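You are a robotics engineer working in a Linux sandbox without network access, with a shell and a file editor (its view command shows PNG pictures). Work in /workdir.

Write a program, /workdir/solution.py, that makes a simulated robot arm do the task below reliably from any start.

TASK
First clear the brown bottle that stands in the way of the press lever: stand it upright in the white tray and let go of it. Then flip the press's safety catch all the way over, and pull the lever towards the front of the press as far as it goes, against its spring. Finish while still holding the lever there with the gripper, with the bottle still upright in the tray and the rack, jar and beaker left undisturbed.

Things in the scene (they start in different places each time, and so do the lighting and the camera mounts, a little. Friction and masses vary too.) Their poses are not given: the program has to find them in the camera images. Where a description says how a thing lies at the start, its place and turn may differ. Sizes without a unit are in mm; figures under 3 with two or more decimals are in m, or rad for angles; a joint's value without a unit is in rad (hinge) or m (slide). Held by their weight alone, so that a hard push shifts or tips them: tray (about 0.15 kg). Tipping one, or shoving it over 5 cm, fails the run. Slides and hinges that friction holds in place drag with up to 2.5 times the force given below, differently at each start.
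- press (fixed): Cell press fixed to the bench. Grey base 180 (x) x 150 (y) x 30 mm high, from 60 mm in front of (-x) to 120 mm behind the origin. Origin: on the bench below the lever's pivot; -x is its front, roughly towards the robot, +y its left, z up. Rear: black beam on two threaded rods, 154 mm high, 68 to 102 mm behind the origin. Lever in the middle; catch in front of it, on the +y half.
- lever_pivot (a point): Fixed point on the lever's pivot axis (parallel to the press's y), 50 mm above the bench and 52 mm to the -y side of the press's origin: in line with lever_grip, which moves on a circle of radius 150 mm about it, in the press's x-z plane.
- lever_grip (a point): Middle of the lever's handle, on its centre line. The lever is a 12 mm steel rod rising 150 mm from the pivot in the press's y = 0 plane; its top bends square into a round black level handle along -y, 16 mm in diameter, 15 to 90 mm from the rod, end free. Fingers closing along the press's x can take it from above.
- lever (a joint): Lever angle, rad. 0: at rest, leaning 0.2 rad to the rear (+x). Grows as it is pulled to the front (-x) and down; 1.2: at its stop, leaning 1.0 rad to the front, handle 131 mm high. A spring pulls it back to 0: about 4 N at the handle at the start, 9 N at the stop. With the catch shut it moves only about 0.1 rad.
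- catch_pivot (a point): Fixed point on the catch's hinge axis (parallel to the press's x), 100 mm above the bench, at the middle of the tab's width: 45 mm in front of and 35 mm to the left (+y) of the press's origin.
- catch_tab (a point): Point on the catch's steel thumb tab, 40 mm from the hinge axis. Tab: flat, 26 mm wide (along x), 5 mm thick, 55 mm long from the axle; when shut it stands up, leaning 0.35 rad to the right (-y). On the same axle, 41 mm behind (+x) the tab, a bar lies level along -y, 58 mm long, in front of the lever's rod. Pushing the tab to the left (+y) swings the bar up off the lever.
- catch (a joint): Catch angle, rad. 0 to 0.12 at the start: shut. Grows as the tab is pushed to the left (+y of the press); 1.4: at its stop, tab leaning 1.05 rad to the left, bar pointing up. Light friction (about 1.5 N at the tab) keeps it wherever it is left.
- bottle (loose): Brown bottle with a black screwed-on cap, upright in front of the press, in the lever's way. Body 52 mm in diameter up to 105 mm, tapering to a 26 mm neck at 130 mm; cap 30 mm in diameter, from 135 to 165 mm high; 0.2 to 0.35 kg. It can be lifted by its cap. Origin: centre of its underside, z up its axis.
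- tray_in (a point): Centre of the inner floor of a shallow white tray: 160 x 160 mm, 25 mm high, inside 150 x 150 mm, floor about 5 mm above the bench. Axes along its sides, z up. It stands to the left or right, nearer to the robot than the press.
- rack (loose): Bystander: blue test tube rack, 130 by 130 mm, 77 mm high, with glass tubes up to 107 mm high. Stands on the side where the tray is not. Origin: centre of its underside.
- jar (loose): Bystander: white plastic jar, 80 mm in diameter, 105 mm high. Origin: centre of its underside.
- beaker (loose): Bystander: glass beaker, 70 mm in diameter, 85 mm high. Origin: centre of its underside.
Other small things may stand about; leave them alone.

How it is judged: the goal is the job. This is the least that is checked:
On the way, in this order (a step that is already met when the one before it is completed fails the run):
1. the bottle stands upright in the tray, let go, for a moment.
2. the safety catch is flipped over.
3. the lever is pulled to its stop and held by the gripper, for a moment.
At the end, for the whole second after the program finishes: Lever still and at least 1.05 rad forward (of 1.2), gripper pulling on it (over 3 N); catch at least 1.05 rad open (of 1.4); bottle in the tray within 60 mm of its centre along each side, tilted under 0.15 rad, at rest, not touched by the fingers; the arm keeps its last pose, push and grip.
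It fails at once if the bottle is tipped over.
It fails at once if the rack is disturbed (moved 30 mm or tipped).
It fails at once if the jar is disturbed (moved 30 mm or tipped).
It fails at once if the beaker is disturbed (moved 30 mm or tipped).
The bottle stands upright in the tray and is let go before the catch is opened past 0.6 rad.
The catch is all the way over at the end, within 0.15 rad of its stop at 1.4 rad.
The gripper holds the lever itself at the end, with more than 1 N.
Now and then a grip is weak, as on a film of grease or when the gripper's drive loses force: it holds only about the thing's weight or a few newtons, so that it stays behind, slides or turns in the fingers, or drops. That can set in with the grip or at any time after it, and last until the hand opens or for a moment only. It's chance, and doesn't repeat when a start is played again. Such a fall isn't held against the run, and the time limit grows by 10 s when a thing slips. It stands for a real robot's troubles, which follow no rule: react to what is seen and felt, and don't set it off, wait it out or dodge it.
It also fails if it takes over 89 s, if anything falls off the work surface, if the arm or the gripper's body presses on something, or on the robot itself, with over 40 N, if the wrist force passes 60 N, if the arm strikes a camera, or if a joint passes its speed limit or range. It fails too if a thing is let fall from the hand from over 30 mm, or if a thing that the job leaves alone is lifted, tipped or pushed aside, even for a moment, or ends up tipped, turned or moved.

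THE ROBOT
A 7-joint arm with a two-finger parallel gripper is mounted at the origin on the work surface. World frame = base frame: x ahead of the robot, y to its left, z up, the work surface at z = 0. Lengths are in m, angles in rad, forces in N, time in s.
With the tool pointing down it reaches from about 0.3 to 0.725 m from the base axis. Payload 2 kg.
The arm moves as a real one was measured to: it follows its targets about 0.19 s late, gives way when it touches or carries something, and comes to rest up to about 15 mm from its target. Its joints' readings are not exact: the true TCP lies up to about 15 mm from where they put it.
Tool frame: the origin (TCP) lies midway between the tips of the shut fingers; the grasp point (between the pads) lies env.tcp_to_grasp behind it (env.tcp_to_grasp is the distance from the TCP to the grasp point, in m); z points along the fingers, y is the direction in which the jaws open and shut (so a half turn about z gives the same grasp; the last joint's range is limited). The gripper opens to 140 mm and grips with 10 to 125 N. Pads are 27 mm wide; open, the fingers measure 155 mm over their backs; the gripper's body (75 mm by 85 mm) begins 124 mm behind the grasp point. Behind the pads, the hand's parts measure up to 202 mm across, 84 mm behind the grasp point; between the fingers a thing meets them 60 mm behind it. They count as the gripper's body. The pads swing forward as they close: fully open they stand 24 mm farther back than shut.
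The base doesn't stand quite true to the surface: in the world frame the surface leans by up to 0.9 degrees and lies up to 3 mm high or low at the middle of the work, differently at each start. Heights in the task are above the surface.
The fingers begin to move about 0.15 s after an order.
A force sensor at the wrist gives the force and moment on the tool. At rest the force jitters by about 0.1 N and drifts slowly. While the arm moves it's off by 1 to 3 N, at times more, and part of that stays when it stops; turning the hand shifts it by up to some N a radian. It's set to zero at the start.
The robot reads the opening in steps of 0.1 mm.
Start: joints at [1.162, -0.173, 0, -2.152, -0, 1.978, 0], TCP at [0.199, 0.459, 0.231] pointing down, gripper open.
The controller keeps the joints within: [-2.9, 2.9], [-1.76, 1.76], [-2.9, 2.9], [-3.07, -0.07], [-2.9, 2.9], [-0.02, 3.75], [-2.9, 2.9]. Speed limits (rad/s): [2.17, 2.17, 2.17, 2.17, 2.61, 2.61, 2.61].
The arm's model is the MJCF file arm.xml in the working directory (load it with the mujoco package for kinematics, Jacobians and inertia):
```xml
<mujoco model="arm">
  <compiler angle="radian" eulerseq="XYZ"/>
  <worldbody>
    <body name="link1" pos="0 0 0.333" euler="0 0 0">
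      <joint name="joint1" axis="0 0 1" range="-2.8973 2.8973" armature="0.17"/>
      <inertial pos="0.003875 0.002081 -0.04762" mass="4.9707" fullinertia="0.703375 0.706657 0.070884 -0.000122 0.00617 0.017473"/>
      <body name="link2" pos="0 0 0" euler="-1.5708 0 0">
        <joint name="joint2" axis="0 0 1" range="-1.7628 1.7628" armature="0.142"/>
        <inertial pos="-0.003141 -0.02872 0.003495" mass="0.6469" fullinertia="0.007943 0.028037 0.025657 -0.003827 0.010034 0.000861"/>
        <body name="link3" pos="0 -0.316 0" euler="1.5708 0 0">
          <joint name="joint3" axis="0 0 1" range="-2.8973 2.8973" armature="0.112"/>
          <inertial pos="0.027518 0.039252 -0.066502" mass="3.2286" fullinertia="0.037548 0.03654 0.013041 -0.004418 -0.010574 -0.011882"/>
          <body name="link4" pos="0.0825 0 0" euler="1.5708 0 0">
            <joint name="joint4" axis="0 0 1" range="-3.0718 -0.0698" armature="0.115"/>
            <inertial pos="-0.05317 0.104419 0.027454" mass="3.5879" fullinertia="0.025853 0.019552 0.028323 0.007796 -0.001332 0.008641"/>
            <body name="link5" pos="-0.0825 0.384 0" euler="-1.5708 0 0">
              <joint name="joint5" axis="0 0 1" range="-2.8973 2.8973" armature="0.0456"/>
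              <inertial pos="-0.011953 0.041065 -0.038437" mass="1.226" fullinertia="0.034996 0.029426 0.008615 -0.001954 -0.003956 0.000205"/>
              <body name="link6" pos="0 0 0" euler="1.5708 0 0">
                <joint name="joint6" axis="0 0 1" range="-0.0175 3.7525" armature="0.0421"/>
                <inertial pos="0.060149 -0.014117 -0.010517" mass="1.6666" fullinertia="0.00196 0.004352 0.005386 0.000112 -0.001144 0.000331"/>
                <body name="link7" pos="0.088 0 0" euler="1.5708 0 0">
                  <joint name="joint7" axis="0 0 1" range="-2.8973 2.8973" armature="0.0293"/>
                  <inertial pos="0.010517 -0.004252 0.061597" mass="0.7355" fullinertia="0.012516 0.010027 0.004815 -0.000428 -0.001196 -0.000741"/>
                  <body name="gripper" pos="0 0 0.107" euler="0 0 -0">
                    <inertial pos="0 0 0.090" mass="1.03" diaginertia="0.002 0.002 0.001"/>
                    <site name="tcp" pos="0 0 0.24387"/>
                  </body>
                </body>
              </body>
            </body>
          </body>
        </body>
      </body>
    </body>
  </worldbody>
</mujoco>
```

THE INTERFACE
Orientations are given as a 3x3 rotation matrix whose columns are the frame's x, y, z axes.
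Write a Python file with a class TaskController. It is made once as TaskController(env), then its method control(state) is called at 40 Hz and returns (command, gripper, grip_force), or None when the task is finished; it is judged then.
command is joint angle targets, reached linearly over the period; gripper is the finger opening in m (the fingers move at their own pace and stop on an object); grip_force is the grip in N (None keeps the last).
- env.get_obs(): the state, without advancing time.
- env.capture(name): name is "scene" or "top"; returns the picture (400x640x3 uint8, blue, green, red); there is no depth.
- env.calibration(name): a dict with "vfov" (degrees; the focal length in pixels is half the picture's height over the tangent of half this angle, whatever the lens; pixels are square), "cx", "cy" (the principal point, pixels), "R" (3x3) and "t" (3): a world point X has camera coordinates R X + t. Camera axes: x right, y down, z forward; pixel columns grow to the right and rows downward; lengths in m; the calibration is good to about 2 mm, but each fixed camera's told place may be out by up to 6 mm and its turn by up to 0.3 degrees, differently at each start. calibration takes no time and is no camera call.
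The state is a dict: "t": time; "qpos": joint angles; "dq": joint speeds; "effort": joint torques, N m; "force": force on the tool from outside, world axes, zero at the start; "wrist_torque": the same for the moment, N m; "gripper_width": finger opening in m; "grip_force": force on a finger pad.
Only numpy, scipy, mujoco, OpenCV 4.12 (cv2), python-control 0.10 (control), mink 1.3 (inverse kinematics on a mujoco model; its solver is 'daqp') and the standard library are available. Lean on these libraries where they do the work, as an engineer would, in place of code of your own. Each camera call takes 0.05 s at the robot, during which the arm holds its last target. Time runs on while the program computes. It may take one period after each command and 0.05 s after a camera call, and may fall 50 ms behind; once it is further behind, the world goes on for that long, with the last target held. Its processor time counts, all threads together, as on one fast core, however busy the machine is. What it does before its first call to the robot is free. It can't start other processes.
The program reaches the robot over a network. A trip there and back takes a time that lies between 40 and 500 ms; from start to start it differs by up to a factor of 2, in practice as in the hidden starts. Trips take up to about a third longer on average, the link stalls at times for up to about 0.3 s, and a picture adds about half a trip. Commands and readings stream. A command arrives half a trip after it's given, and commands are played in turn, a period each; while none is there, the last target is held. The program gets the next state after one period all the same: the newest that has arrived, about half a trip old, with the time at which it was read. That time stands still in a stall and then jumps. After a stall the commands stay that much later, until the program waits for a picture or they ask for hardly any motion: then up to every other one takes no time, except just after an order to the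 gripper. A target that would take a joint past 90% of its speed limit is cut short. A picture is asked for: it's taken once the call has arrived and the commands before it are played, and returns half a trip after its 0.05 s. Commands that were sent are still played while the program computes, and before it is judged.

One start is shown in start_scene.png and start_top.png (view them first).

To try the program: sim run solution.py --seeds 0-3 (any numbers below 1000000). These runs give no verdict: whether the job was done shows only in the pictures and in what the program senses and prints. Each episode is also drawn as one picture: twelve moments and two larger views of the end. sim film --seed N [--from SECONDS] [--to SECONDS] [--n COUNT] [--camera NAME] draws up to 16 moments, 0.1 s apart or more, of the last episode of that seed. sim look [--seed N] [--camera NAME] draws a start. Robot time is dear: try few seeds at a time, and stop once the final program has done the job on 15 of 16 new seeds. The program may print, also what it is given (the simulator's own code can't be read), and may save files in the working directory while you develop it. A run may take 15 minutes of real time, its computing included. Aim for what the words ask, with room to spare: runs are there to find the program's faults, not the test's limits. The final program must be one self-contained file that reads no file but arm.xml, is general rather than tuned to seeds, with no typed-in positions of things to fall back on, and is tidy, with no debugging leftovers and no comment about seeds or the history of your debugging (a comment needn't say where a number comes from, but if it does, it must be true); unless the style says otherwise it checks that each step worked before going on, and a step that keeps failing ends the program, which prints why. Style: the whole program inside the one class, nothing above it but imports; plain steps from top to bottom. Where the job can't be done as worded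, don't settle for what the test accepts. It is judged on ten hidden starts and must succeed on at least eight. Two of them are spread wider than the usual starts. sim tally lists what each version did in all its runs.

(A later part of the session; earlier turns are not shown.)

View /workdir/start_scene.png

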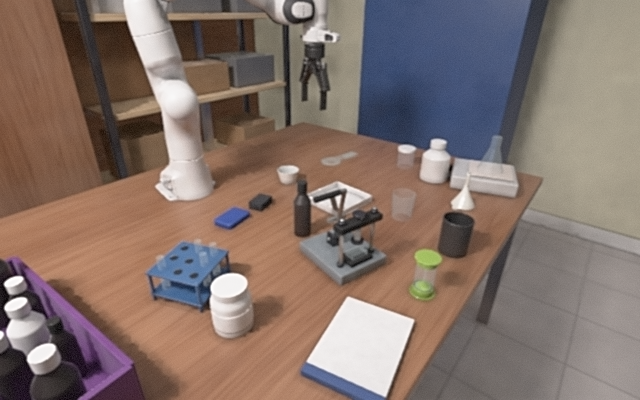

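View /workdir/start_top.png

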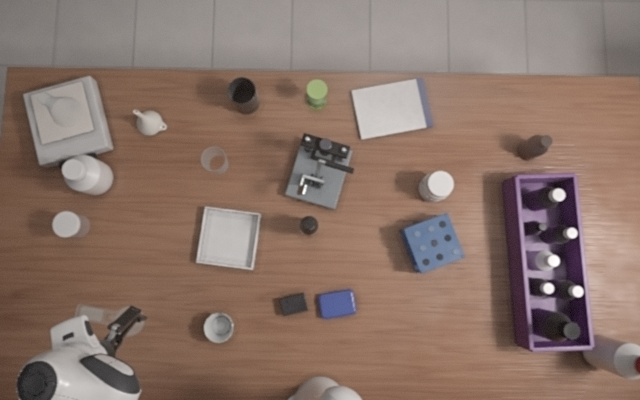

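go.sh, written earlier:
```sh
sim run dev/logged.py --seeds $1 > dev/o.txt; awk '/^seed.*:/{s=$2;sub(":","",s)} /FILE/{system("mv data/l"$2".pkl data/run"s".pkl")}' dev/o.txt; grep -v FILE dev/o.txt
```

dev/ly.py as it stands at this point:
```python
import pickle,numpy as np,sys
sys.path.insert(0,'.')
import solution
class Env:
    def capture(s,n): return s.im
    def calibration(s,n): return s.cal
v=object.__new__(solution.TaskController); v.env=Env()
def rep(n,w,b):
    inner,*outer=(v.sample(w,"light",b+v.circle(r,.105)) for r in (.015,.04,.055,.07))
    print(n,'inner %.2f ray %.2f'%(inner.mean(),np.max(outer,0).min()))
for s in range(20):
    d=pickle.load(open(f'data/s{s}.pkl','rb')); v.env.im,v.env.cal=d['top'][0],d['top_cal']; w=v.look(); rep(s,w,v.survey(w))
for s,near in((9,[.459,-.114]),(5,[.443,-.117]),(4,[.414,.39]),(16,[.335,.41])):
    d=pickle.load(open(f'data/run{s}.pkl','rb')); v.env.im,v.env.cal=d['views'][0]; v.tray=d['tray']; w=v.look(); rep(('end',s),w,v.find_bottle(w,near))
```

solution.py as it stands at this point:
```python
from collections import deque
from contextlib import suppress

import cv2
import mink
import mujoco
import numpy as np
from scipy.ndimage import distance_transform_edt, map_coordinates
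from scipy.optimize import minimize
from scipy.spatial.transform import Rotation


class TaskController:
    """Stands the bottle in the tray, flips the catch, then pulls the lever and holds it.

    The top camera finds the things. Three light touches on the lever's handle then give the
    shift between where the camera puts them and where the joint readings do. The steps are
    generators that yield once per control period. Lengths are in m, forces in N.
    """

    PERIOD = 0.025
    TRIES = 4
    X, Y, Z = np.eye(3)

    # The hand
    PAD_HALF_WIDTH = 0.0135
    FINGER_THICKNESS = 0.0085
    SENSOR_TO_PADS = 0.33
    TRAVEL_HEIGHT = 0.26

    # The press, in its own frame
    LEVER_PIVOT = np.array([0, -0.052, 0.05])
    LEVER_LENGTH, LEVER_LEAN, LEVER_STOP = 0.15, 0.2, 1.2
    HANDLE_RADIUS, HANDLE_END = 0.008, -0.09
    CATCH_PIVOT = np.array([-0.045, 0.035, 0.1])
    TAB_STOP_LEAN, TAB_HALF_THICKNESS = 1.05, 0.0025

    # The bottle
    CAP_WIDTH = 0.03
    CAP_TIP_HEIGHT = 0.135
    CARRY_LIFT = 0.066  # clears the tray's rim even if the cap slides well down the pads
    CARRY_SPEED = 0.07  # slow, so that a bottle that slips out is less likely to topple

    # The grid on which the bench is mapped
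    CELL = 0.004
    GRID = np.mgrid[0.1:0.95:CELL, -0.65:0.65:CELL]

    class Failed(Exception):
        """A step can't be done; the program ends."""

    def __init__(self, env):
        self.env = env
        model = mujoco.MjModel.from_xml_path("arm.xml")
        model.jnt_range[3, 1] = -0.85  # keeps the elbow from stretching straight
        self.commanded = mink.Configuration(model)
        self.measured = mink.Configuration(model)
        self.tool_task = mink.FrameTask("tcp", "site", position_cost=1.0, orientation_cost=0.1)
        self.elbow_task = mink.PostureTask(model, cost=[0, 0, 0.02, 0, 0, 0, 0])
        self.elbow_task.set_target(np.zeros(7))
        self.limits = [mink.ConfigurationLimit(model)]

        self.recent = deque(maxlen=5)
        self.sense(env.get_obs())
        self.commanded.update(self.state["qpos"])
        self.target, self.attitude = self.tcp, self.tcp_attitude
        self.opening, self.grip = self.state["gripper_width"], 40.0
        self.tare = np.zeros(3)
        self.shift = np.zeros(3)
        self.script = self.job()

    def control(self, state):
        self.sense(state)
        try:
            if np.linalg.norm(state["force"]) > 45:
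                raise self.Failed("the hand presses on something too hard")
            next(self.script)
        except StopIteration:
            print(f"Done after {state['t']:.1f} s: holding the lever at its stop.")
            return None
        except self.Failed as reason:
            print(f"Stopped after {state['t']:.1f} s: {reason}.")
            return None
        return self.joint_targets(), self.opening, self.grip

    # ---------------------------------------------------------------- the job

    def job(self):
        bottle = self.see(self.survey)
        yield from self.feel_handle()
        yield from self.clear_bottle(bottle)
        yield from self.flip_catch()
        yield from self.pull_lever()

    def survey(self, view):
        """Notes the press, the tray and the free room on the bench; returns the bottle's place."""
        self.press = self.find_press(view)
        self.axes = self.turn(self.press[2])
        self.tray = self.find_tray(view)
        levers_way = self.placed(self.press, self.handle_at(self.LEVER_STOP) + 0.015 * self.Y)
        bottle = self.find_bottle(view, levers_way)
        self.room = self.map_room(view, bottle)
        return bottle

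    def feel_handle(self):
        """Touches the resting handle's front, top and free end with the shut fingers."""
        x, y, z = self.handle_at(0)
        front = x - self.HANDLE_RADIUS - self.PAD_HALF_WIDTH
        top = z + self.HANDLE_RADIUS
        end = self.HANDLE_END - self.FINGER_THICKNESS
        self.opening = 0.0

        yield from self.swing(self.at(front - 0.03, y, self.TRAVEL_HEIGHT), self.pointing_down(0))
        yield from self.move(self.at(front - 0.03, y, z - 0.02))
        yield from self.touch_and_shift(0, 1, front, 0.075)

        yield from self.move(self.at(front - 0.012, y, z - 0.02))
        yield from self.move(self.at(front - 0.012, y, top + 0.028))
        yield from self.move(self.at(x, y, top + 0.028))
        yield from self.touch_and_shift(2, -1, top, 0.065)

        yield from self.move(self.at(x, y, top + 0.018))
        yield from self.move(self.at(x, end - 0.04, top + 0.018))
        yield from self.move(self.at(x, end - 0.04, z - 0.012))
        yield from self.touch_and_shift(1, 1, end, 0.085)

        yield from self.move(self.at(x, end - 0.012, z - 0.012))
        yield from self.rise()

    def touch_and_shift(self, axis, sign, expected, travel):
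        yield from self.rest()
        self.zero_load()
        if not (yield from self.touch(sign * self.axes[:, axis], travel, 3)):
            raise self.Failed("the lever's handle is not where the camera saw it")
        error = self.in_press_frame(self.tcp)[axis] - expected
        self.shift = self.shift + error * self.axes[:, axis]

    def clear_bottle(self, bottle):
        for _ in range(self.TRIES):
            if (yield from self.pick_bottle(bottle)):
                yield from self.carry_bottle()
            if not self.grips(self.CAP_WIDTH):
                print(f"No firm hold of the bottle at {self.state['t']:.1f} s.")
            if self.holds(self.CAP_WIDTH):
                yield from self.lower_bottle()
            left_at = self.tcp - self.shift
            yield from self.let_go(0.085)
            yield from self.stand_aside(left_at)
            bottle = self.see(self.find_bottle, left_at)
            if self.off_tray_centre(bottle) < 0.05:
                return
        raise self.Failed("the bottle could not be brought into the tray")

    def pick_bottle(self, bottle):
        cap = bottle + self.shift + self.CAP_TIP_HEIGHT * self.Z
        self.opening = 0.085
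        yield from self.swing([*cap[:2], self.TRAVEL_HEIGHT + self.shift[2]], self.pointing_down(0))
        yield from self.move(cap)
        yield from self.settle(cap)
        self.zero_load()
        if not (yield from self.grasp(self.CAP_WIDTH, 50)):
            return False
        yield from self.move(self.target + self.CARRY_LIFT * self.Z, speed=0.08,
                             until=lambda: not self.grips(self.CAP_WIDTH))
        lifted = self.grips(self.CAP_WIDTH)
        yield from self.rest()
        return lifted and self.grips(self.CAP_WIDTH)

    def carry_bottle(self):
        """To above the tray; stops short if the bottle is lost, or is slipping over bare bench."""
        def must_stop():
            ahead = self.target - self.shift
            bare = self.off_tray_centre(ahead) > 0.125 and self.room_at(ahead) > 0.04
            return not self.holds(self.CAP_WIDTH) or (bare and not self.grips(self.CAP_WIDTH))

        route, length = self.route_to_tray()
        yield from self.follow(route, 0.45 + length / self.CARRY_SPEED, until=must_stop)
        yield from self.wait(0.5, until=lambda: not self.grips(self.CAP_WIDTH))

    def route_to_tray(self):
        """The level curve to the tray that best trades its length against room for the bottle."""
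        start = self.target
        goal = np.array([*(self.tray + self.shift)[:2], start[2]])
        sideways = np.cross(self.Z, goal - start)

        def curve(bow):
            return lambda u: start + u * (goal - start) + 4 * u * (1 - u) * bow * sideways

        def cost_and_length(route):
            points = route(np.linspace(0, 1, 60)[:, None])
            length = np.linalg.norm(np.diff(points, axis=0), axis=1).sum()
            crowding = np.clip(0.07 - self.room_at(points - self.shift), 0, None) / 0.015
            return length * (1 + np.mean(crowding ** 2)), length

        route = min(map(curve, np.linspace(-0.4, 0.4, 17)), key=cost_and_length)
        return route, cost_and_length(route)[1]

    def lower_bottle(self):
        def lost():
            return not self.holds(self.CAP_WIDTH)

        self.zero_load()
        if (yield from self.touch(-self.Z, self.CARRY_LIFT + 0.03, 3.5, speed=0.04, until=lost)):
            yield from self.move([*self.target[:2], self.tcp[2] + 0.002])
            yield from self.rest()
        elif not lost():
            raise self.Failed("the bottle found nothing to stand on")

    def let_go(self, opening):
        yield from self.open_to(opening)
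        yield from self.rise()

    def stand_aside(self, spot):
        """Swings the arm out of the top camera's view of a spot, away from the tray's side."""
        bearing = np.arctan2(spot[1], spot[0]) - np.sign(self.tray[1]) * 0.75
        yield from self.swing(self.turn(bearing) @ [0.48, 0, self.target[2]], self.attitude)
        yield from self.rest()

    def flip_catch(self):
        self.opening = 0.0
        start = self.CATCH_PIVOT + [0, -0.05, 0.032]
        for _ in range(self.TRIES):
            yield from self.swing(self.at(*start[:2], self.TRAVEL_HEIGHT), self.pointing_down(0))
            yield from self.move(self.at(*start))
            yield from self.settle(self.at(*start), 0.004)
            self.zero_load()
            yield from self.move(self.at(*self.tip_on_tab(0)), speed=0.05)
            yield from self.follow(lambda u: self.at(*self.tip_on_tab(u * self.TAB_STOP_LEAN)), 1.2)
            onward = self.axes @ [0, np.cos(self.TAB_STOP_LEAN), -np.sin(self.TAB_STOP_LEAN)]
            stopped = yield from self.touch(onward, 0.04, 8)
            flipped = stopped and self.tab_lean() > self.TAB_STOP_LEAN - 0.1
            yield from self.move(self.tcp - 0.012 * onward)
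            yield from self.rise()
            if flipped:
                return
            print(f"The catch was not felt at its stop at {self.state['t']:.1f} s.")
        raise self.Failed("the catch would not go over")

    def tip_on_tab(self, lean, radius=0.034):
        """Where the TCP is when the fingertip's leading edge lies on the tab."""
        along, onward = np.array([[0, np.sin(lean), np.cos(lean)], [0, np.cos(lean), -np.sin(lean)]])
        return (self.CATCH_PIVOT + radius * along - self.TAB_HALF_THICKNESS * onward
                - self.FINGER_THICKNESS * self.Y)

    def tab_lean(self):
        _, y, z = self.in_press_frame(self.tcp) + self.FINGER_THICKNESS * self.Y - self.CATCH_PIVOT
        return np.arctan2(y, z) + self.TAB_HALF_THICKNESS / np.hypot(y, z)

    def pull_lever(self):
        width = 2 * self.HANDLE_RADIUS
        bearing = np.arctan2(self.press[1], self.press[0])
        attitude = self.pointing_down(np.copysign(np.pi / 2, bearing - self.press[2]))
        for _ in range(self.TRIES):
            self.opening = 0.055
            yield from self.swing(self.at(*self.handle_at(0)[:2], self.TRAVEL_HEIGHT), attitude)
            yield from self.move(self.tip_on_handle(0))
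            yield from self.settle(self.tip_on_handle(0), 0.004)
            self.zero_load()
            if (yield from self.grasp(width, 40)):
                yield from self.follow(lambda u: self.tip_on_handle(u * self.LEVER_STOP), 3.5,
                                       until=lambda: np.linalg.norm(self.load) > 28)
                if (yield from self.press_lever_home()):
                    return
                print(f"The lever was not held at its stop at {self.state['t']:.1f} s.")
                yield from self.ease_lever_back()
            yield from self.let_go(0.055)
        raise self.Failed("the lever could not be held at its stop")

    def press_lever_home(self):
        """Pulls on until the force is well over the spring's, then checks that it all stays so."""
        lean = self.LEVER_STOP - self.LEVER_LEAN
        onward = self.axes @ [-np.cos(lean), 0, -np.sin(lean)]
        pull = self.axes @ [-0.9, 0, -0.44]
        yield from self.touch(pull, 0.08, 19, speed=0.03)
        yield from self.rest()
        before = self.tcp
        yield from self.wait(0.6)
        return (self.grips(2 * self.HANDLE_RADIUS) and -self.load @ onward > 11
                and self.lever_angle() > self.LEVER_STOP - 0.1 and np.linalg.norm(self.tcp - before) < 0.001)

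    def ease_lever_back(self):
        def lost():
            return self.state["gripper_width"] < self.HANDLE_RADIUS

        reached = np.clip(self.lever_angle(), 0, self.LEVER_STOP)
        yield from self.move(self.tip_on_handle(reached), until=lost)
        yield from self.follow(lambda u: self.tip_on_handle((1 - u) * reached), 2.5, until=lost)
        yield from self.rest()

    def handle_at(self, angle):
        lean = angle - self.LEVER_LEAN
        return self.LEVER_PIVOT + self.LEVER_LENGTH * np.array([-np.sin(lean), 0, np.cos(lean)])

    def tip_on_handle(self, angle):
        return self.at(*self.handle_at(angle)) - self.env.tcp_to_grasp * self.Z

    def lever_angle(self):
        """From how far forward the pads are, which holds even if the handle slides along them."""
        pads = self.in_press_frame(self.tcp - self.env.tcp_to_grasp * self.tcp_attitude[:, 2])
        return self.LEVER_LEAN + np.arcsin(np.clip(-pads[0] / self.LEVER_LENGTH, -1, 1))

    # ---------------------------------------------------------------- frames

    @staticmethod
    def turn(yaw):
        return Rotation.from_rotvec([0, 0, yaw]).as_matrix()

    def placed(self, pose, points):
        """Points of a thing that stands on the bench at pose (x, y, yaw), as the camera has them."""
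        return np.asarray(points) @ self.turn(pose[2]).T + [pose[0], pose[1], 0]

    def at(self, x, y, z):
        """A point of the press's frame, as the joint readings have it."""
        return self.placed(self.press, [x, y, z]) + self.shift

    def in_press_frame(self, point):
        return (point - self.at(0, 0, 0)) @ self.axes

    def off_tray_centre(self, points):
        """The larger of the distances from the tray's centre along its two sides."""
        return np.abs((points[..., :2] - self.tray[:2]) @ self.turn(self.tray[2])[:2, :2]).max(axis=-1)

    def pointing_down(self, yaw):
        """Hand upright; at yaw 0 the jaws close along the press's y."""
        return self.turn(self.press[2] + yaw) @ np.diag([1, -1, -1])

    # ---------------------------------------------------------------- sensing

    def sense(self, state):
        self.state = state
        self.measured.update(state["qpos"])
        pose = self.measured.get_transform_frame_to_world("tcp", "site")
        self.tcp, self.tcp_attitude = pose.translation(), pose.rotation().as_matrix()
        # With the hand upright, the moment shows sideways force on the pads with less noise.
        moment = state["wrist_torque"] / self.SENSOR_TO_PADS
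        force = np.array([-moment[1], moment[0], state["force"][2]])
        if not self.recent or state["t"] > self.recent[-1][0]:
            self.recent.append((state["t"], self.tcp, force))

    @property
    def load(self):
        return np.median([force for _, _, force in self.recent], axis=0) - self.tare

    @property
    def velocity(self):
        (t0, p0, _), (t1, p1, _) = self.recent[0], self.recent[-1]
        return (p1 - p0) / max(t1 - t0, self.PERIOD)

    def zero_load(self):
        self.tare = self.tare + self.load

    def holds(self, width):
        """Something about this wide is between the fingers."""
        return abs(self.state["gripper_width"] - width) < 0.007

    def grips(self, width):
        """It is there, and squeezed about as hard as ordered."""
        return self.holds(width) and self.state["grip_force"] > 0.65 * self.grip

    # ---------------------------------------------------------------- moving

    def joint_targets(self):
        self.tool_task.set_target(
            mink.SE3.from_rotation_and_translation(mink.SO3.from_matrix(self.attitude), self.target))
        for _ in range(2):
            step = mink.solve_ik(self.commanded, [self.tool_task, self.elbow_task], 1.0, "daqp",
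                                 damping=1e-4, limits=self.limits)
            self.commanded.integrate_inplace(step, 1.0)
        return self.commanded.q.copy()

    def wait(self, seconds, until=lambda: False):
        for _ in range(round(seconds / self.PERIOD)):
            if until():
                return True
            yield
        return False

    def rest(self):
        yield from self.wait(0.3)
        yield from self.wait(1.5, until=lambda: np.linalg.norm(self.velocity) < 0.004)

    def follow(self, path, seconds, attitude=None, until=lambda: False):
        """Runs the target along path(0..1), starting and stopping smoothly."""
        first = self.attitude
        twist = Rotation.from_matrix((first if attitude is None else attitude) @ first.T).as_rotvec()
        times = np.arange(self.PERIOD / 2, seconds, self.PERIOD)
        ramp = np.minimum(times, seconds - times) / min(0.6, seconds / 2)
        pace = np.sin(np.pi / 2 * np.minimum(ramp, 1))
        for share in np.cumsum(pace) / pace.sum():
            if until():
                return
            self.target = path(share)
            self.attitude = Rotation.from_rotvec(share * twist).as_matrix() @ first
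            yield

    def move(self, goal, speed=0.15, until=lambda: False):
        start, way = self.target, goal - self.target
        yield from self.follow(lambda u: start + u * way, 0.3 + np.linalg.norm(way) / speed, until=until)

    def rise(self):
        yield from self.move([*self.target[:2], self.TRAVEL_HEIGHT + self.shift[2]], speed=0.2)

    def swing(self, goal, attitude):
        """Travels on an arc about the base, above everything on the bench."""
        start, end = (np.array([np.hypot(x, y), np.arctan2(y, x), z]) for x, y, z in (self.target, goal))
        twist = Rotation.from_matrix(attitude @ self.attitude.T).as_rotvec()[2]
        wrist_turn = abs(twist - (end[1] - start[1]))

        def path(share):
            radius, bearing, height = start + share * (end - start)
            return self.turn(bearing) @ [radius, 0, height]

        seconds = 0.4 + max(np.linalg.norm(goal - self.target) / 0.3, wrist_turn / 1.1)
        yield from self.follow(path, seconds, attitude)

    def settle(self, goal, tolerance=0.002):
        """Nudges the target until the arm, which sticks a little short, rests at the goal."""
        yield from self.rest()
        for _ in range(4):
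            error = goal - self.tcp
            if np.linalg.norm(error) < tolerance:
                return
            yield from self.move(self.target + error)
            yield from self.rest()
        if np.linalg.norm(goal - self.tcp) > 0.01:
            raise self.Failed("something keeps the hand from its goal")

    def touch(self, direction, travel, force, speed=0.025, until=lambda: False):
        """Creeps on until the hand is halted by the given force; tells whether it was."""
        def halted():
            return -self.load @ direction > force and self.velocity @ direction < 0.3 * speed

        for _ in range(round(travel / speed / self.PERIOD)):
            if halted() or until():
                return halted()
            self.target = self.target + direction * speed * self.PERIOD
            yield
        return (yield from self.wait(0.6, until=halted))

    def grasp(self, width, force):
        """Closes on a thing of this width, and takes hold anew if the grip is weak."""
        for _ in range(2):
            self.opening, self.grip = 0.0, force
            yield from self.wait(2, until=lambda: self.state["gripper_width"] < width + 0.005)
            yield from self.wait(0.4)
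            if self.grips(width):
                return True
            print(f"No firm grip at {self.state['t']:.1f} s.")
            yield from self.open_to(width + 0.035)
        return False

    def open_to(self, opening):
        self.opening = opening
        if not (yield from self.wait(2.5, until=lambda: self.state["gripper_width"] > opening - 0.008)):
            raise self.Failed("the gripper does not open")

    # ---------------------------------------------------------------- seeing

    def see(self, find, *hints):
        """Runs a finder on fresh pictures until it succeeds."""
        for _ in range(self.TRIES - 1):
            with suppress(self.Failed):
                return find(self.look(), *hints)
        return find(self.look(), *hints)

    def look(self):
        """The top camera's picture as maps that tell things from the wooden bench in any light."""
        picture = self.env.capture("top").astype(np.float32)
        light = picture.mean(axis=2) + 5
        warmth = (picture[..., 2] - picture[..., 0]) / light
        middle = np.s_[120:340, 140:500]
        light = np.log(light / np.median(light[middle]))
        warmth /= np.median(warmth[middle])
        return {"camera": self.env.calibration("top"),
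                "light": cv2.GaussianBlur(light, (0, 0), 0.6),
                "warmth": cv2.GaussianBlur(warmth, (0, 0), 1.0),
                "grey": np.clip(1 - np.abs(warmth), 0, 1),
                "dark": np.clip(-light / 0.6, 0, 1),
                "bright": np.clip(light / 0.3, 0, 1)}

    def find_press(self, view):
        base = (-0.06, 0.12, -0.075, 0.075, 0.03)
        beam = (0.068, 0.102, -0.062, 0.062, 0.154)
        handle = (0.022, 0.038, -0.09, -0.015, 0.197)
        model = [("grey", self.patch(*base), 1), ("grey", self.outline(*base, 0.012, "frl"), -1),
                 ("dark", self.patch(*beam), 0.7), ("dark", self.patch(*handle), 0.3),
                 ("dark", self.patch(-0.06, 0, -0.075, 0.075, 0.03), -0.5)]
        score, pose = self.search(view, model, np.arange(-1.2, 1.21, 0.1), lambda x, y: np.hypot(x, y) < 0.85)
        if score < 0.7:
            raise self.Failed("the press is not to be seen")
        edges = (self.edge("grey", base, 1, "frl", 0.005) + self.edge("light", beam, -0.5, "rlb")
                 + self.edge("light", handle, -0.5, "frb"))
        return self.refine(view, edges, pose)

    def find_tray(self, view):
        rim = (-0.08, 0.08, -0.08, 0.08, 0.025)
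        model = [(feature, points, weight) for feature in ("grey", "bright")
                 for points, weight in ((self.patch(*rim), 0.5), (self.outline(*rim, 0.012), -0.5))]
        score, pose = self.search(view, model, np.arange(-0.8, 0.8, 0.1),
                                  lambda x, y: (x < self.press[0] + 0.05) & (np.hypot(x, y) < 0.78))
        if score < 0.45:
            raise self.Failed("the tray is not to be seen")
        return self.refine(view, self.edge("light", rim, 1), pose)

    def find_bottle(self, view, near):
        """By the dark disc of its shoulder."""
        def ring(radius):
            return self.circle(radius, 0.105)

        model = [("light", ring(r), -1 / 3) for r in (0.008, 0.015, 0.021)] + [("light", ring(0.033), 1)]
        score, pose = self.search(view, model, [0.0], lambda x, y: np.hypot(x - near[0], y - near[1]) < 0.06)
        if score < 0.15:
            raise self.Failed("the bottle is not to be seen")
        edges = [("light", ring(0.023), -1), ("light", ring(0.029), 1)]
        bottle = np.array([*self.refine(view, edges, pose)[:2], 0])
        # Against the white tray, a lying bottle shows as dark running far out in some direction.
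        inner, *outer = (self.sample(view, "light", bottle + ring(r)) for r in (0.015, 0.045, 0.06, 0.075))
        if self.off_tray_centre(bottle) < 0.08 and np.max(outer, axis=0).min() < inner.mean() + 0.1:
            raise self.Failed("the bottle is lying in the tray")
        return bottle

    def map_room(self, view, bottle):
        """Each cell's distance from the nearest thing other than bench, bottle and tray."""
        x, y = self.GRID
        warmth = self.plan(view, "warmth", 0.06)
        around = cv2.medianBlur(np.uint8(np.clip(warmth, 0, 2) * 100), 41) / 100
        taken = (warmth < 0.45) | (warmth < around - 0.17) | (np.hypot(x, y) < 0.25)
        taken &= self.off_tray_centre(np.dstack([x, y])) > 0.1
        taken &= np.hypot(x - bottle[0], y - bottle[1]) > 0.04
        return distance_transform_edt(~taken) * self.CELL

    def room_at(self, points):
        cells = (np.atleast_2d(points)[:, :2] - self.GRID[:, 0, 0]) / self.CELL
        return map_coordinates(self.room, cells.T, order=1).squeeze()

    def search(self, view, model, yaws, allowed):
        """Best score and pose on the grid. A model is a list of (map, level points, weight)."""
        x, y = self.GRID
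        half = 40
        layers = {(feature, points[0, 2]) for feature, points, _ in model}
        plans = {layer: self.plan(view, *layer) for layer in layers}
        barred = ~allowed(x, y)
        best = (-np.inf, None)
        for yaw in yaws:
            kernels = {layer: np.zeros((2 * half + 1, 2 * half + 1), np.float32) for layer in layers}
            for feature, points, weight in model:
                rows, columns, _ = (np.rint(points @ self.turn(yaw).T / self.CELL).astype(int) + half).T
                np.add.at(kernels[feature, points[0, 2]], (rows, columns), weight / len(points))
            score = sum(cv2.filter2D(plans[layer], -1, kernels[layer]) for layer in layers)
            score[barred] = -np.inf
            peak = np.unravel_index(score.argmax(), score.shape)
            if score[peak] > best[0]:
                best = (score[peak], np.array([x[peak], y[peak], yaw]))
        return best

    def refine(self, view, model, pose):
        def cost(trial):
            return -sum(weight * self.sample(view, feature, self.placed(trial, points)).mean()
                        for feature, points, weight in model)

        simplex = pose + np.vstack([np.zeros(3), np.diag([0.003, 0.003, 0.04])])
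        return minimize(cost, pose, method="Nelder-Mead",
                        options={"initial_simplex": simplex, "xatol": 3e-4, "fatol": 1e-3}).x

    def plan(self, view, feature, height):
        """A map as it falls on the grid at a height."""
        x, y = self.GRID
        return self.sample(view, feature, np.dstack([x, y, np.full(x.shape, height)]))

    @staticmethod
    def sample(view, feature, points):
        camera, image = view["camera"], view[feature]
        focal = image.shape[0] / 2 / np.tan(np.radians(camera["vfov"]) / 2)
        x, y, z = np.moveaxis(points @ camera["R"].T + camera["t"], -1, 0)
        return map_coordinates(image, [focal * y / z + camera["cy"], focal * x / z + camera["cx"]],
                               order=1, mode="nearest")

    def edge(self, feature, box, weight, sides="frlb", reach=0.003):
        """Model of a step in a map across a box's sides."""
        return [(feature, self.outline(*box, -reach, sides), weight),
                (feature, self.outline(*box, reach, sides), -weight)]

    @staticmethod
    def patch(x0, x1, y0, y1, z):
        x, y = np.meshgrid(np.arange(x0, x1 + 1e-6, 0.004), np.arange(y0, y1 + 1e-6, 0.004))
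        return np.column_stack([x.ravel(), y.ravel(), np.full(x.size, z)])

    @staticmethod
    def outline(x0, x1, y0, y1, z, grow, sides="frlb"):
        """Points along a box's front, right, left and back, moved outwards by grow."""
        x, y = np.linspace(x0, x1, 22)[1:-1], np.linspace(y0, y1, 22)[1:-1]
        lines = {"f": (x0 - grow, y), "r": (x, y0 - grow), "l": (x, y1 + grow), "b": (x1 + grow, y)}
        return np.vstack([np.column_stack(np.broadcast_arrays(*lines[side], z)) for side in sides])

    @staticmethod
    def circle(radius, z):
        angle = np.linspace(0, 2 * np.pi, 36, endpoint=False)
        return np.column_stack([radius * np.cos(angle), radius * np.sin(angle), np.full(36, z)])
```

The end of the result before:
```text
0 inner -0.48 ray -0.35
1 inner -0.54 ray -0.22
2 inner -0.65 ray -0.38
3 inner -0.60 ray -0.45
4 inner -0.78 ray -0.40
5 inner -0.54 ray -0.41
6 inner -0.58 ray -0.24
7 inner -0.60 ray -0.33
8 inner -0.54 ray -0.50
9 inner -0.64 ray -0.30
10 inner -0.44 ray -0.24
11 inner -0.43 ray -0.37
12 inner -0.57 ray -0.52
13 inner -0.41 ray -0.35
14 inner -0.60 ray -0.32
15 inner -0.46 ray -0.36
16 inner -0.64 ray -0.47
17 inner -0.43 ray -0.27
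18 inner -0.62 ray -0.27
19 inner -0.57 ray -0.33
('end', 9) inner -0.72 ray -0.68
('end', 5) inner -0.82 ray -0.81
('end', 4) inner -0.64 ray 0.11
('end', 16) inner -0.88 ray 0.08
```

```bash
cd /workdir; python - <<'E'
exec(open('dev/ed.py').read())
between('    CARRY_LIFT = ','    CARRY_SPEED','''    LOW_LIFT, RIM_LIFT = 0.047, 0.066  # as ordered: the arm sags about 10 mm under the bottle
''')
rep('  # slow, so that a bottle that slips out is less likely to topple','')
between('        bottle = np.array([*self.refine(view, edges','    def map_room','''        return np.array([*self.refine(view, edges, pose)[:2], 0])

    def find_standing_bottle(self, view, near):
        """A lying bottle shows as a streak, darker than any shadow, running out from the spot found."""
        bottle = self.find_bottle(view, near)
        rays = [self.sample(view, "light", bottle + self.circle(r, 0.105)) for r in (0.04, 0.055, 0.07)]
        if np.max(rays, axis=0).min() < -0.62:
            raise self.Failed("the bottle has fallen over")
        return bottle

''')
rep('self.see(self.find_bottle, left_at)','self.see(self.find_standing_bottle, left_at)')
rep('''self.target + self.CARRY_LIFT * self.Z, speed''','''self.target + self.lift_at(self.target) * self.Z, speed''')
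rep('self.CARRY_LIFT + 0.03','self.RIM_LIFT + 0.03')
rep('''        route, length = self.route_to_tray()
        yield from self.follow(route, 0.45''','''        def path(share):
            point = route(share)
            return point + (self.lift_at(point) - self.lift_at(route(0))) * self.Z

        route, length = self.route_to_tray()
        yield from self.follow(path, 0.45''')
rep('''    def route_to_tray''','''    def lift_at(self, point):
        """Low, since a higher fall topples the bottle, but with room to spare over the tray's rim."""
        return np.interp(self.off_tray_centre(point - self.shift), [0.0, 0.035, 0.12, 0.16],
                         [self.LOW_LIFT, self.RIM_LIFT, self.RIM_LIFT, self.LOW_LIFT])

    def route_to_tray''')
save()
E
sed -i 's/s.k=-60/s.k=-45/' dev/fault.py; sh dev/go.sh 9,5 dev/fault.py
```

```text
seed 9: ran (27.78 s, 0.25 s of it while the program computed)
  peaks (forces smoothed over 0.04 s; joint_speed as a share of its limit): {'wrist_N': 6.16, 'joint_speed': 0.44}
  printed:
    bottle [480.5, -34.5, 0.0] rel near [3.5, 22.5] rel tray [-15.9, 314.5]
     15.1 feel_handle None tcp [32.5, -110.5, 225.5] load [-0.0, -0.0, -0.7] w -0.0 [1.3, -9.0, 3.4]
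     19.7 grasp True tcp [-118.6, -15.1, 135.8] load [0.1, -0.4, 0.2] w 27.6 
     21.0 pick_bottle True tcp [-113.1, -16.6, 170.4] load [-0.1, -0.1, -2.9] w 27.6 
     22.3 carry_bottle None tcp [-142.3, -66.4, 172.4] load [-0.0, -0.1, -3.4] w 0.0 
    No firm hold of the bottle at 22.3 s.
    Stopped after 25.5 s: the bottle is not to be seen.
seed 5: ran (62.42 s, 0.43 s of it while the program computed)
  peaks (forces smoothed over 0.04 s; joint_speed as a share of its limit): {'wrist_N': 21.2, 'joint_speed': 0.43}
  printed:
    bottle [465.1, -31.8, 0.0] rel near [-1.9, -3.8] rel tray [-51.0, 280.0]
     15.9 feel_handle None tcp [31.7, -108.8, 206.8] load [0.1, -0.0, -1.2] w -0.0 [14.6, -5.8, 2.0]
     20.6 grasp True tcp [-127.1, -41.6, 135.5] load [-0.0, 0.2, 0.1] w 27.6 
     21.8 pick_bottle True tcp [-120.3, -39.7, 171.7] load [-0.0, -0.1, -2.5] w 27.6 
     23.2 carry_bottle None tcp [-117.6, -102.5, 173.9] load [0.0, -0.1, -2.7] w 0.0 
    No firm hold of the bottle at 23.2 s.
    bottle [453.9, -92.1, 0.0] rel near [2.8, -0.0] rel tray [-62.2, 219.7]
     31.0 grasp True tcp [-116.2, -101.1, 135.6] load [-0.3, -0.2, 0.5] w 27.5 
     32.2 pick_bottle True tcp [-110.7, -100.2, 171.8] load [-0.1, -0.0, -2.5] w 27.5 
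     36.5 carry_bottle None tcp [20.1, -280.2, 174.3] load [-0.1, -0.0, -2.5] w 27.5 
     38.8 lower_bottle None tcp [21.2, -280.3, 138.6] load [-2.3, 0.6, 5.2] w 27.5 
    bottle [522.3, -306.5, 0.0] rel near [6.7, 1.7] rel tray [6.3, 5.3]
      tab 1.11 [-50.9, 54.8, 116.9] [-3.2, -2.8, 8.9]
     49.8 flip_catch None tcp [-49.2, 51.1, 236.3] load [-0.1, -0.1, 1.4] w -0.0 
     53.8 grasp True tcp [29.2, -50.9, 176.7] load [-0.3, 0.3, 0.6] w 13.7 
     60.8 press_lever_home True tcp [-126.6, -46.3, 109.6] load [20.2, -1.7, 8.1] w 13.9 1.23
    Done after 60.8 s: holding the lever at its stop.
seed 5 drawn, picture: /workdir/pics/film_42_5.png
seed 9 drawn, picture: /workdir/pics/film_42_9.png
2 run
```

```bash
cd /workdir; sim film --seed 9 --from 22.1 --to 23.6 --n 16; python - <<'E'
import cv2,glob,os
f=max(glob.glob('pics/part*'),key=os.path.getmtime); im=cv2.imread(f)
T=[cv2.resize(im[r*225+60:r*225+180,c*300+70:c*300+170],None,fx=3,fy=3,interpolation=cv2.INTER_CUBIC) for r in range(3) for c in range(4)]
cv2.imwrite('dev/z.png',cv2.vconcat([cv2.hconcat(T[:6]),cv2.hconcat(T[6:])]))
E
```

View /workdir/dev/z.png

```text
picture: /workdir/pics/part_3_9.png
```

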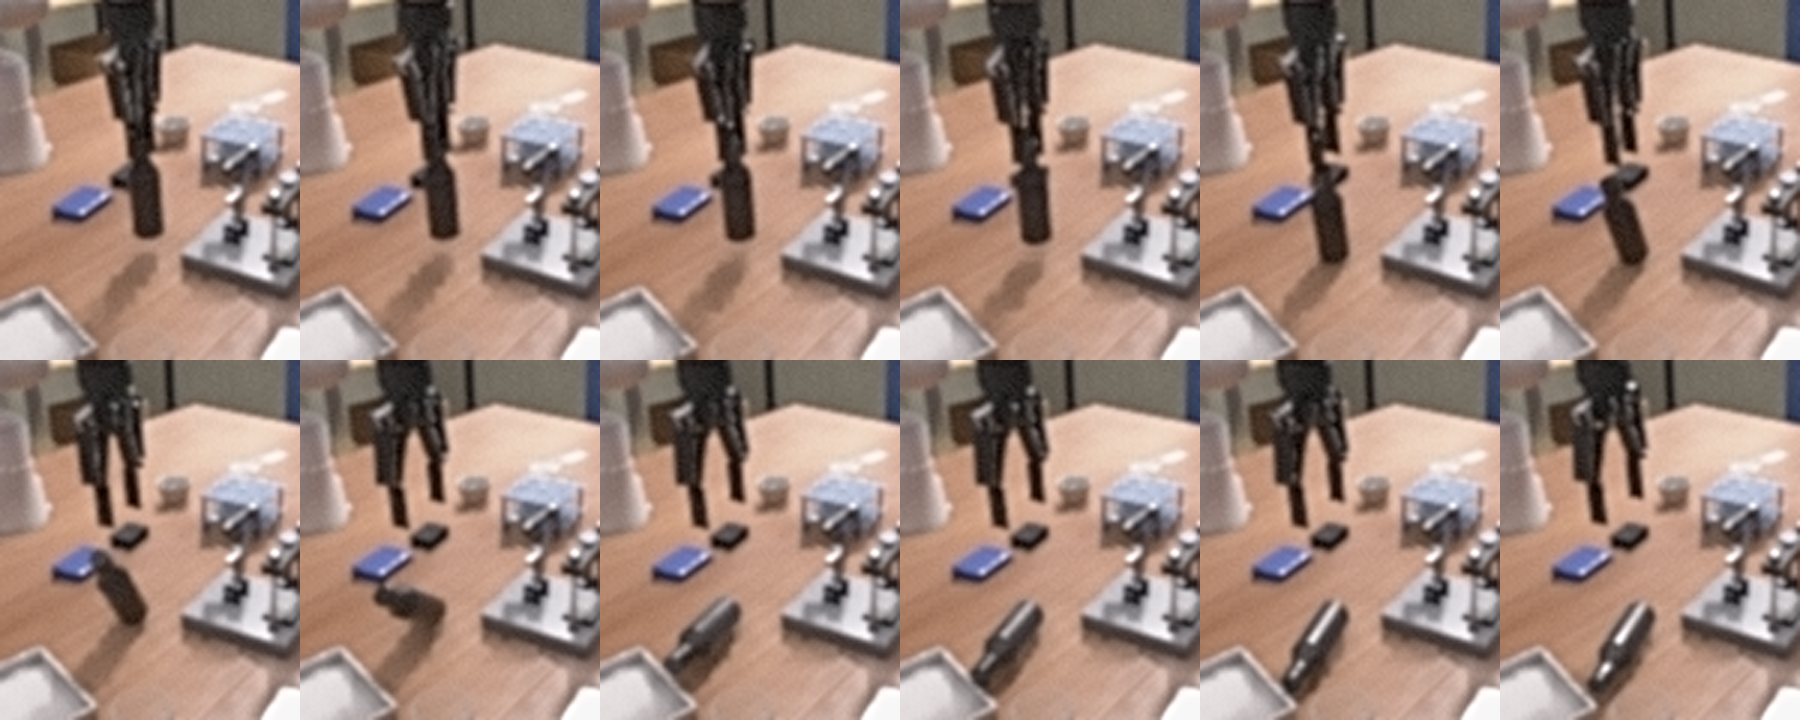

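```bash
cd /workdir; python - <<'E'
import pickle,cv2,numpy as np,sys
sys.path.insert(0,'.'); import solution
v=object.__new__(solution.TaskController); T=[]
for s in (4,5,16):
    d=pickle.load(open(f'data/run{s}.pkl','rb')); im,c=d['views'][1]; f=200/np.tan(np.radians(c['vfov'])/2); K=7
    pr=lambda P:(((lambda q:f*q[...,:2]/q[...,2:]+[c['cx'],c['cy']])(v.placed(d['press'],P)@c['R'].T+c['t'])+.5)*K).astype(int)
    im=cv2.resize((255*(im/255)**.7).astype('uint8'),None,fx=K,fy=K,interpolation=cv2.INTER_CUBIC)
    for a,col in((1.4,(0,255,0)),(1.1,(0,0,255))):
        cv2.line(im,tuple(pr([-.004,.035,.1])),tuple(pr([-.004,.035-.058*np.cos(a),.1+.058*np.sin(a)])),col,1)
    cv2.line(im,tuple(pr([0,0,.05])),tuple(pr([-.126,0,.131])),(0,255,0),1)
    u=pr([-.04,0,.12]); T.append(im[u[1]-300:u[1]+300,u[0]-300:u[0]+300])
cv2.imwrite('dev/z.png',np.hstack(T))
E
sed -n 1,330p solution.py; awk 'length>115' solution.py
```

View /workdir/dev/z.png

```text
from collections import deque
from contextlib import suppress

import cv2
import mink
import mujoco
import numpy as np
from scipy.ndimage import distance_transform_edt, map_coordinates
from scipy.optimize import minimize
from scipy.spatial.transform import Rotation


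class TaskController:
    """Stands the bottle in the tray, flips the catch, then pulls the lever and holds it.

    The top camera finds the things. Three light touches on the lever's handle then give the
    shift between where the camera puts them and where the joint readings do. The steps are
    generators that yield once per control period. Lengths are in m, forces in N.
    """

    PERIOD = 0.025
    TRIES = 4
    X, Y, Z = np.eye(3)

    # The hand
    PAD_HALF_WIDTH = 0.0135
    FINGER_THICKNESS = 0.0085
    SENSOR_TO_PADS = 0.33
    TRAVEL_HEIGHT = 0.26

    # The press, in its own frame
    LEVER_PIVOT = np.array([0, -0.052, 0.05])
    LEVER_LENGTH, LEVER_LEAN, LEVER_STOP = 0.15, 0.2, 1.2
    HANDLE_RADIUS, HANDLE_END = 0.008, -0.09
    CATCH_PIVOT = np.array([-0.045, 0.035, 0.1])
    TAB_STOP_LEAN, TAB_HALF_THICKNESS = 1.05, 0.0025

    # The bottle
    CAP_WIDTH = 0.03
    CAP_TIP_HEIGHT = 0.135
    LOW_LIFT, RIM_LIFT = 0.047, 0.066  # as ordered: the arm sags about 10 mm under the bottle
    CARRY_SPEED = 0.07

    # The grid on which the bench is mapped
    CELL = 0.004
    GRID = np.mgrid[0.1:0.95:CELL, -0.65:0.65:CELL]

    class Failed(Exception):
        """A step can't be done; the program ends."""

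    def __init__(self, env):
        self.env = env
        model = mujoco.MjModel.from_xml_path("arm.xml")
        model.jnt_range[3, 1] = -0.85  # keeps the elbow from stretching straight
        self.commanded = mink.Configuration(model)
        self.measured = mink.Configuration(model)
        self.tool_task = mink.FrameTask("tcp", "site", position_cost=1.0, orientation_cost=0.1)
        self.elbow_task = mink.PostureTask(model, cost=[0, 0, 0.02, 0, 0, 0, 0])
        self.elbow_task.set_target(np.zeros(7))
        self.limits = [mink.ConfigurationLimit(model)]

        self.recent = deque(maxlen=5)
        self.sense(env.get_obs())
        self.commanded.update(self.state["qpos"])
        self.target, self.attitude = self.tcp, self.tcp_attitude
        self.opening, self.grip = self.state["gripper_width"], 40.0
        self.tare = np.zeros(3)
        self.shift = np.zeros(3)
        self.script = self.job()

    def control(self, state):
        self.sense(state)
        try:
            if np.linalg.norm(state["force"]) > 45:
                raise self.Failed("the hand presses on something too hard")
            next(self.script)
        except StopIteration:
            print(f"Done after {state['t']:.1f} s: holding the lever at its stop.")
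            return None
        except self.Failed as reason:
            print(f"Stopped after {state['t']:.1f} s: {reason}.")
            return None
        return self.joint_targets(), self.opening, self.grip

    # ---------------------------------------------------------------- the job

    def job(self):
        bottle = self.see(self.survey)
        yield from self.feel_handle()
        yield from self.clear_bottle(bottle)
        yield from self.flip_catch()
        yield from self.pull_lever()

    def survey(self, view):
        """Notes the press, the tray and the free room on the bench; returns the bottle's place."""
        self.press = self.find_press(view)
        self.axes = self.turn(self.press[2])
        self.tray = self.find_tray(view)
        levers_way = self.placed(self.press, self.handle_at(self.LEVER_STOP) + 0.015 * self.Y)
        bottle = self.find_bottle(view, levers_way)
        self.room = self.map_room(view, bottle)
        return bottle

    def feel_handle(self):
        """Touches the resting handle's front, top and free end with the shut fingers."""
        x, y, z = self.handle_at(0)
        front = x - self.HANDLE_RADIUS - self.PAD_HALF_WIDTH
        top = z + self.HANDLE_RADIUS
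        end = self.HANDLE_END - self.FINGER_THICKNESS
        self.opening = 0.0

        yield from self.swing(self.at(front - 0.03, y, self.TRAVEL_HEIGHT), self.pointing_down(0))
        yield from self.move(self.at(front - 0.03, y, z - 0.02))
        yield from self.touch_and_shift(0, 1, front, 0.075)

        yield from self.move(self.at(front - 0.012, y, z - 0.02))
        yield from self.move(self.at(front - 0.012, y, top + 0.028))
        yield from self.move(self.at(x, y, top + 0.028))
        yield from self.touch_and_shift(2, -1, top, 0.065)

        yield from self.move(self.at(x, y, top + 0.018))
        yield from self.move(self.at(x, end - 0.04, top + 0.018))
        yield from self.move(self.at(x, end - 0.04, z - 0.012))
        yield from self.touch_and_shift(1, 1, end, 0.085)

        yield from self.move(self.at(x, end - 0.012, z - 0.012))
        yield from self.rise()

    def touch_and_shift(self, axis, sign, expected, travel):
        yield from self.rest()
        self.zero_load()
        if not (yield from self.touch(sign * self.axes[:, axis], travel, 3)):
            raise self.Failed("the lever's handle is not where the camera saw it")
        error = self.in_press_frame(self.tcp)[axis] - expected
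        self.shift = self.shift + error * self.axes[:, axis]

    def clear_bottle(self, bottle):
        for _ in range(self.TRIES):
            if (yield from self.pick_bottle(bottle)):
                yield from self.carry_bottle()
            if not self.grips(self.CAP_WIDTH):
                print(f"No firm hold of the bottle at {self.state['t']:.1f} s.")
            if self.holds(self.CAP_WIDTH):
                yield from self.lower_bottle()
            left_at = self.tcp - self.shift
            yield from self.let_go(0.085)
            yield from self.stand_aside(left_at)
            bottle = self.see(self.find_standing_bottle, left_at)
            if self.off_tray_centre(bottle) < 0.05:
                return
        raise self.Failed("the bottle could not be brought into the tray")

    def pick_bottle(self, bottle):
        cap = bottle + self.shift + self.CAP_TIP_HEIGHT * self.Z
        self.opening = 0.085
        yield from self.swing([*cap[:2], self.TRAVEL_HEIGHT + self.shift[2]], self.pointing_down(0))
        yield from self.move(cap)
        yield from self.settle(cap)
        self.zero_load()
        if not (yield from self.grasp(self.CAP_WIDTH, 50)):
            return False
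        yield from self.move(self.target + self.lift_at(self.target) * self.Z, speed=0.08,
                             until=lambda: not self.grips(self.CAP_WIDTH))
        lifted = self.grips(self.CAP_WIDTH)
        yield from self.rest()
        return lifted and self.grips(self.CAP_WIDTH)

    def carry_bottle(self):
        """To above the tray; stops short if the bottle is lost, or is slipping over bare bench."""
        def must_stop():
            ahead = self.target - self.shift
            bare = self.off_tray_centre(ahead) > 0.125 and self.room_at(ahead) > 0.04
            return not self.holds(self.CAP_WIDTH) or (bare and not self.grips(self.CAP_WIDTH))

        def path(share):
            point = route(share)
            return point + (self.lift_at(point) - self.lift_at(route(0))) * self.Z

        route, length = self.route_to_tray()
        yield from self.follow(path, 0.45 + length / self.CARRY_SPEED, until=must_stop)
        yield from self.wait(0.5, until=lambda: not self.grips(self.CAP_WIDTH))

    def lift_at(self, point):
        """Low, since a higher fall topples the bottle, but with room to spare over the tray's rim."""
        return np.interp(self.off_tray_centre(point - self.shift), [0.0, 0.035, 0.12, 0.16],
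                         [self.LOW_LIFT, self.RIM_LIFT, self.RIM_LIFT, self.LOW_LIFT])

    def route_to_tray(self):
        """The level curve to the tray that best trades its length against room for the bottle."""
        start = self.target
        goal = np.array([*(self.tray + self.shift)[:2], start[2]])
        sideways = np.cross(self.Z, goal - start)

        def curve(bow):
            return lambda u: start + u * (goal - start) + 4 * u * (1 - u) * bow * sideways

        def cost_and_length(route):
            points = route(np.linspace(0, 1, 60)[:, None])
            length = np.linalg.norm(np.diff(points, axis=0), axis=1).sum()
            crowding = np.clip(0.07 - self.room_at(points - self.shift), 0, None) / 0.015
            return length * (1 + np.mean(crowding ** 2)), length

        route = min(map(curve, np.linspace(-0.4, 0.4, 17)), key=cost_and_length)
        return route, cost_and_length(route)[1]

    def lower_bottle(self):
        def lost():
            return not self.holds(self.CAP_WIDTH)

        self.zero_load()
        if (yield from self.touch(-self.Z, self.RIM_LIFT + 0.03, 3.5, speed=0.04, until=lost)):
            yield from self.move([*self.target[:2], self.tcp[2] + 0.002])
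            yield from self.rest()
        elif not lost():
            raise self.Failed("the bottle found nothing to stand on")

    def let_go(self, opening):
        yield from self.open_to(opening)
        yield from self.rise()

    def stand_aside(self, spot):
        """Swings the arm out of the top camera's view of a spot, away from the tray's side."""
        bearing = np.arctan2(spot[1], spot[0]) - np.sign(self.tray[1]) * 0.75
        yield from self.swing(self.turn(bearing) @ [0.48, 0, self.target[2]], self.attitude)
        yield from self.rest()

    def flip_catch(self):
        self.opening = 0.0
        start = self.CATCH_PIVOT + [0, -0.05, 0.032]
        for _ in range(self.TRIES):
            yield from self.swing(self.at(*start[:2], self.TRAVEL_HEIGHT), self.pointing_down(0))
            yield from self.move(self.at(*start))
            yield from self.settle(self.at(*start), 0.004)
            self.zero_load()
            yield from self.move(self.at(*self.tip_on_tab(0)), speed=0.05)
            yield from self.follow(lambda u: self.at(*self.tip_on_tab(u * self.TAB_STOP_LEAN)), 1.2)
            onward = self.axes @ [0, np.cos(self.TAB_STOP_LEAN), -np.sin(self.TAB_STOP_LEAN)]
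            stopped = yield from self.touch(onward, 0.04, 8)
            flipped = stopped and self.tab_lean() > self.TAB_STOP_LEAN - 0.1
            yield from self.move(self.tcp - 0.012 * onward)
            yield from self.rise()
            if flipped:
                return
            print(f"The catch was not felt at its stop at {self.state['t']:.1f} s.")
        raise self.Failed("the catch would not go over")

    def tip_on_tab(self, lean, radius=0.034):
        """Where the TCP is when the fingertip's leading edge lies on the tab."""
        along, onward = np.array([[0, np.sin(lean), np.cos(lean)], [0, np.cos(lean), -np.sin(lean)]])
        return (self.CATCH_PIVOT + radius * along - self.TAB_HALF_THICKNESS * onward
                - self.FINGER_THICKNESS * self.Y)

    def tab_lean(self):
        _, y, z = self.in_press_frame(self.tcp) + self.FINGER_THICKNESS * self.Y - self.CATCH_PIVOT
        return np.arctan2(y, z) + self.TAB_HALF_THICKNESS / np.hypot(y, z)

    def pull_lever(self):
        width = 2 * self.HANDLE_RADIUS
        bearing = np.arctan2(self.press[1], self.press[0])
        attitude = self.pointing_down(np.copysign(np.pi / 2, bearing - self.press[2]))
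        for _ in range(self.TRIES):
            self.opening = 0.055
            yield from self.swing(self.at(*self.handle_at(0)[:2], self.TRAVEL_HEIGHT), attitude)
            yield from self.move(self.tip_on_handle(0))
            yield from self.settle(self.tip_on_handle(0), 0.004)
            self.zero_load()
            if (yield from self.grasp(width, 40)):
                yield from self.follow(lambda u: self.tip_on_handle(u * self.LEVER_STOP), 3.5,
                                       until=lambda: np.linalg.norm(self.load) > 28)
                if (yield from self.press_lever_home()):
                    return
                print(f"The lever was not held at its stop at {self.state['t']:.1f} s.")
                yield from self.ease_lever_back()
            yield from self.let_go(0.055)
        raise self.Failed("the lever could not be held at its stop")

    def press_lever_home(self):
        """Pulls on until the force is well over the spring's, then checks that it all stays so."""
        lean = self.LEVER_STOP - self.LEVER_LEAN
        onward = self.axes @ [-np.cos(lean), 0, -np.sin(lean)]
        pull = self.axes @ [-0.9, 0, -0.44]
        yield from self.touch(pull, 0.08, 19, speed=0.03)
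        yield from self.rest()
        before = self.tcp
        yield from self.wait(0.6)
        return (self.grips(2 * self.HANDLE_RADIUS) and -self.load @ onward > 11
                and self.lever_angle() > self.LEVER_STOP - 0.1 and np.linalg.norm(self.tcp - before) < 0.001)

    def ease_lever_back(self):
        def lost():
            return self.state["gripper_width"] < self.HANDLE_RADIUS

        reached = np.clip(self.lever_angle(), 0, self.LEVER_STOP)
        yield from self.move(self.tip_on_handle(reached), until=lost)
        yield from self.follow(lambda u: self.tip_on_handle((1 - u) * reached), 2.5, until=lost)
        yield from self.rest()

    def handle_at(self, angle):
        lean = angle - self.LEVER_LEAN
        return self.LEVER_PIVOT + self.LEVER_LENGTH * np.array([-np.sin(lean), 0, np.cos(lean)])

    def tip_on_handle(self, angle):
        return self.at(*self.handle_at(angle)) - self.env.tcp_to_grasp * self.Z

    def lever_angle(self):
        """From how far forward the pads are, which holds even if the handle slides along them."""
        pads = self.in_press_frame(self.tcp - self.env.tcp_to_grasp * self.tcp_attitude[:, 2])
        return self.LEVER_LEAN + np.arcsin(np.clip(-pads[0] / self.LEVER_LENGTH, -1, 1))

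    # ---------------------------------------------------------------- frames

    @staticmethod
    def turn(yaw):
        return Rotation.from_rotvec([0, 0, yaw]).as_matrix()

    def placed(self, pose, points):
        """Points of a thing that stands on the bench at pose (x, y, yaw), as the camera has them."""
        return np.asarray(points) @ self.turn(pose[2]).T + [pose[0], pose[1], 0]

    def at(self, x, y, z):
        """A point of the press's frame, as the joint readings have it."""
        return self.placed(self.press, [x, y, z]) + self.shift

    def in_press_frame(self, point):
        return (point - self.at(0, 0, 0)) @ self.axes

    def off_tray_centre(self, points):
        """The larger of the distances from the tray's centre along its two sides."""
        return np.abs((points[..., :2] - self.tray[:2]) @ self.turn(self.tray[2])[:2, :2]).max(axis=-1)
```

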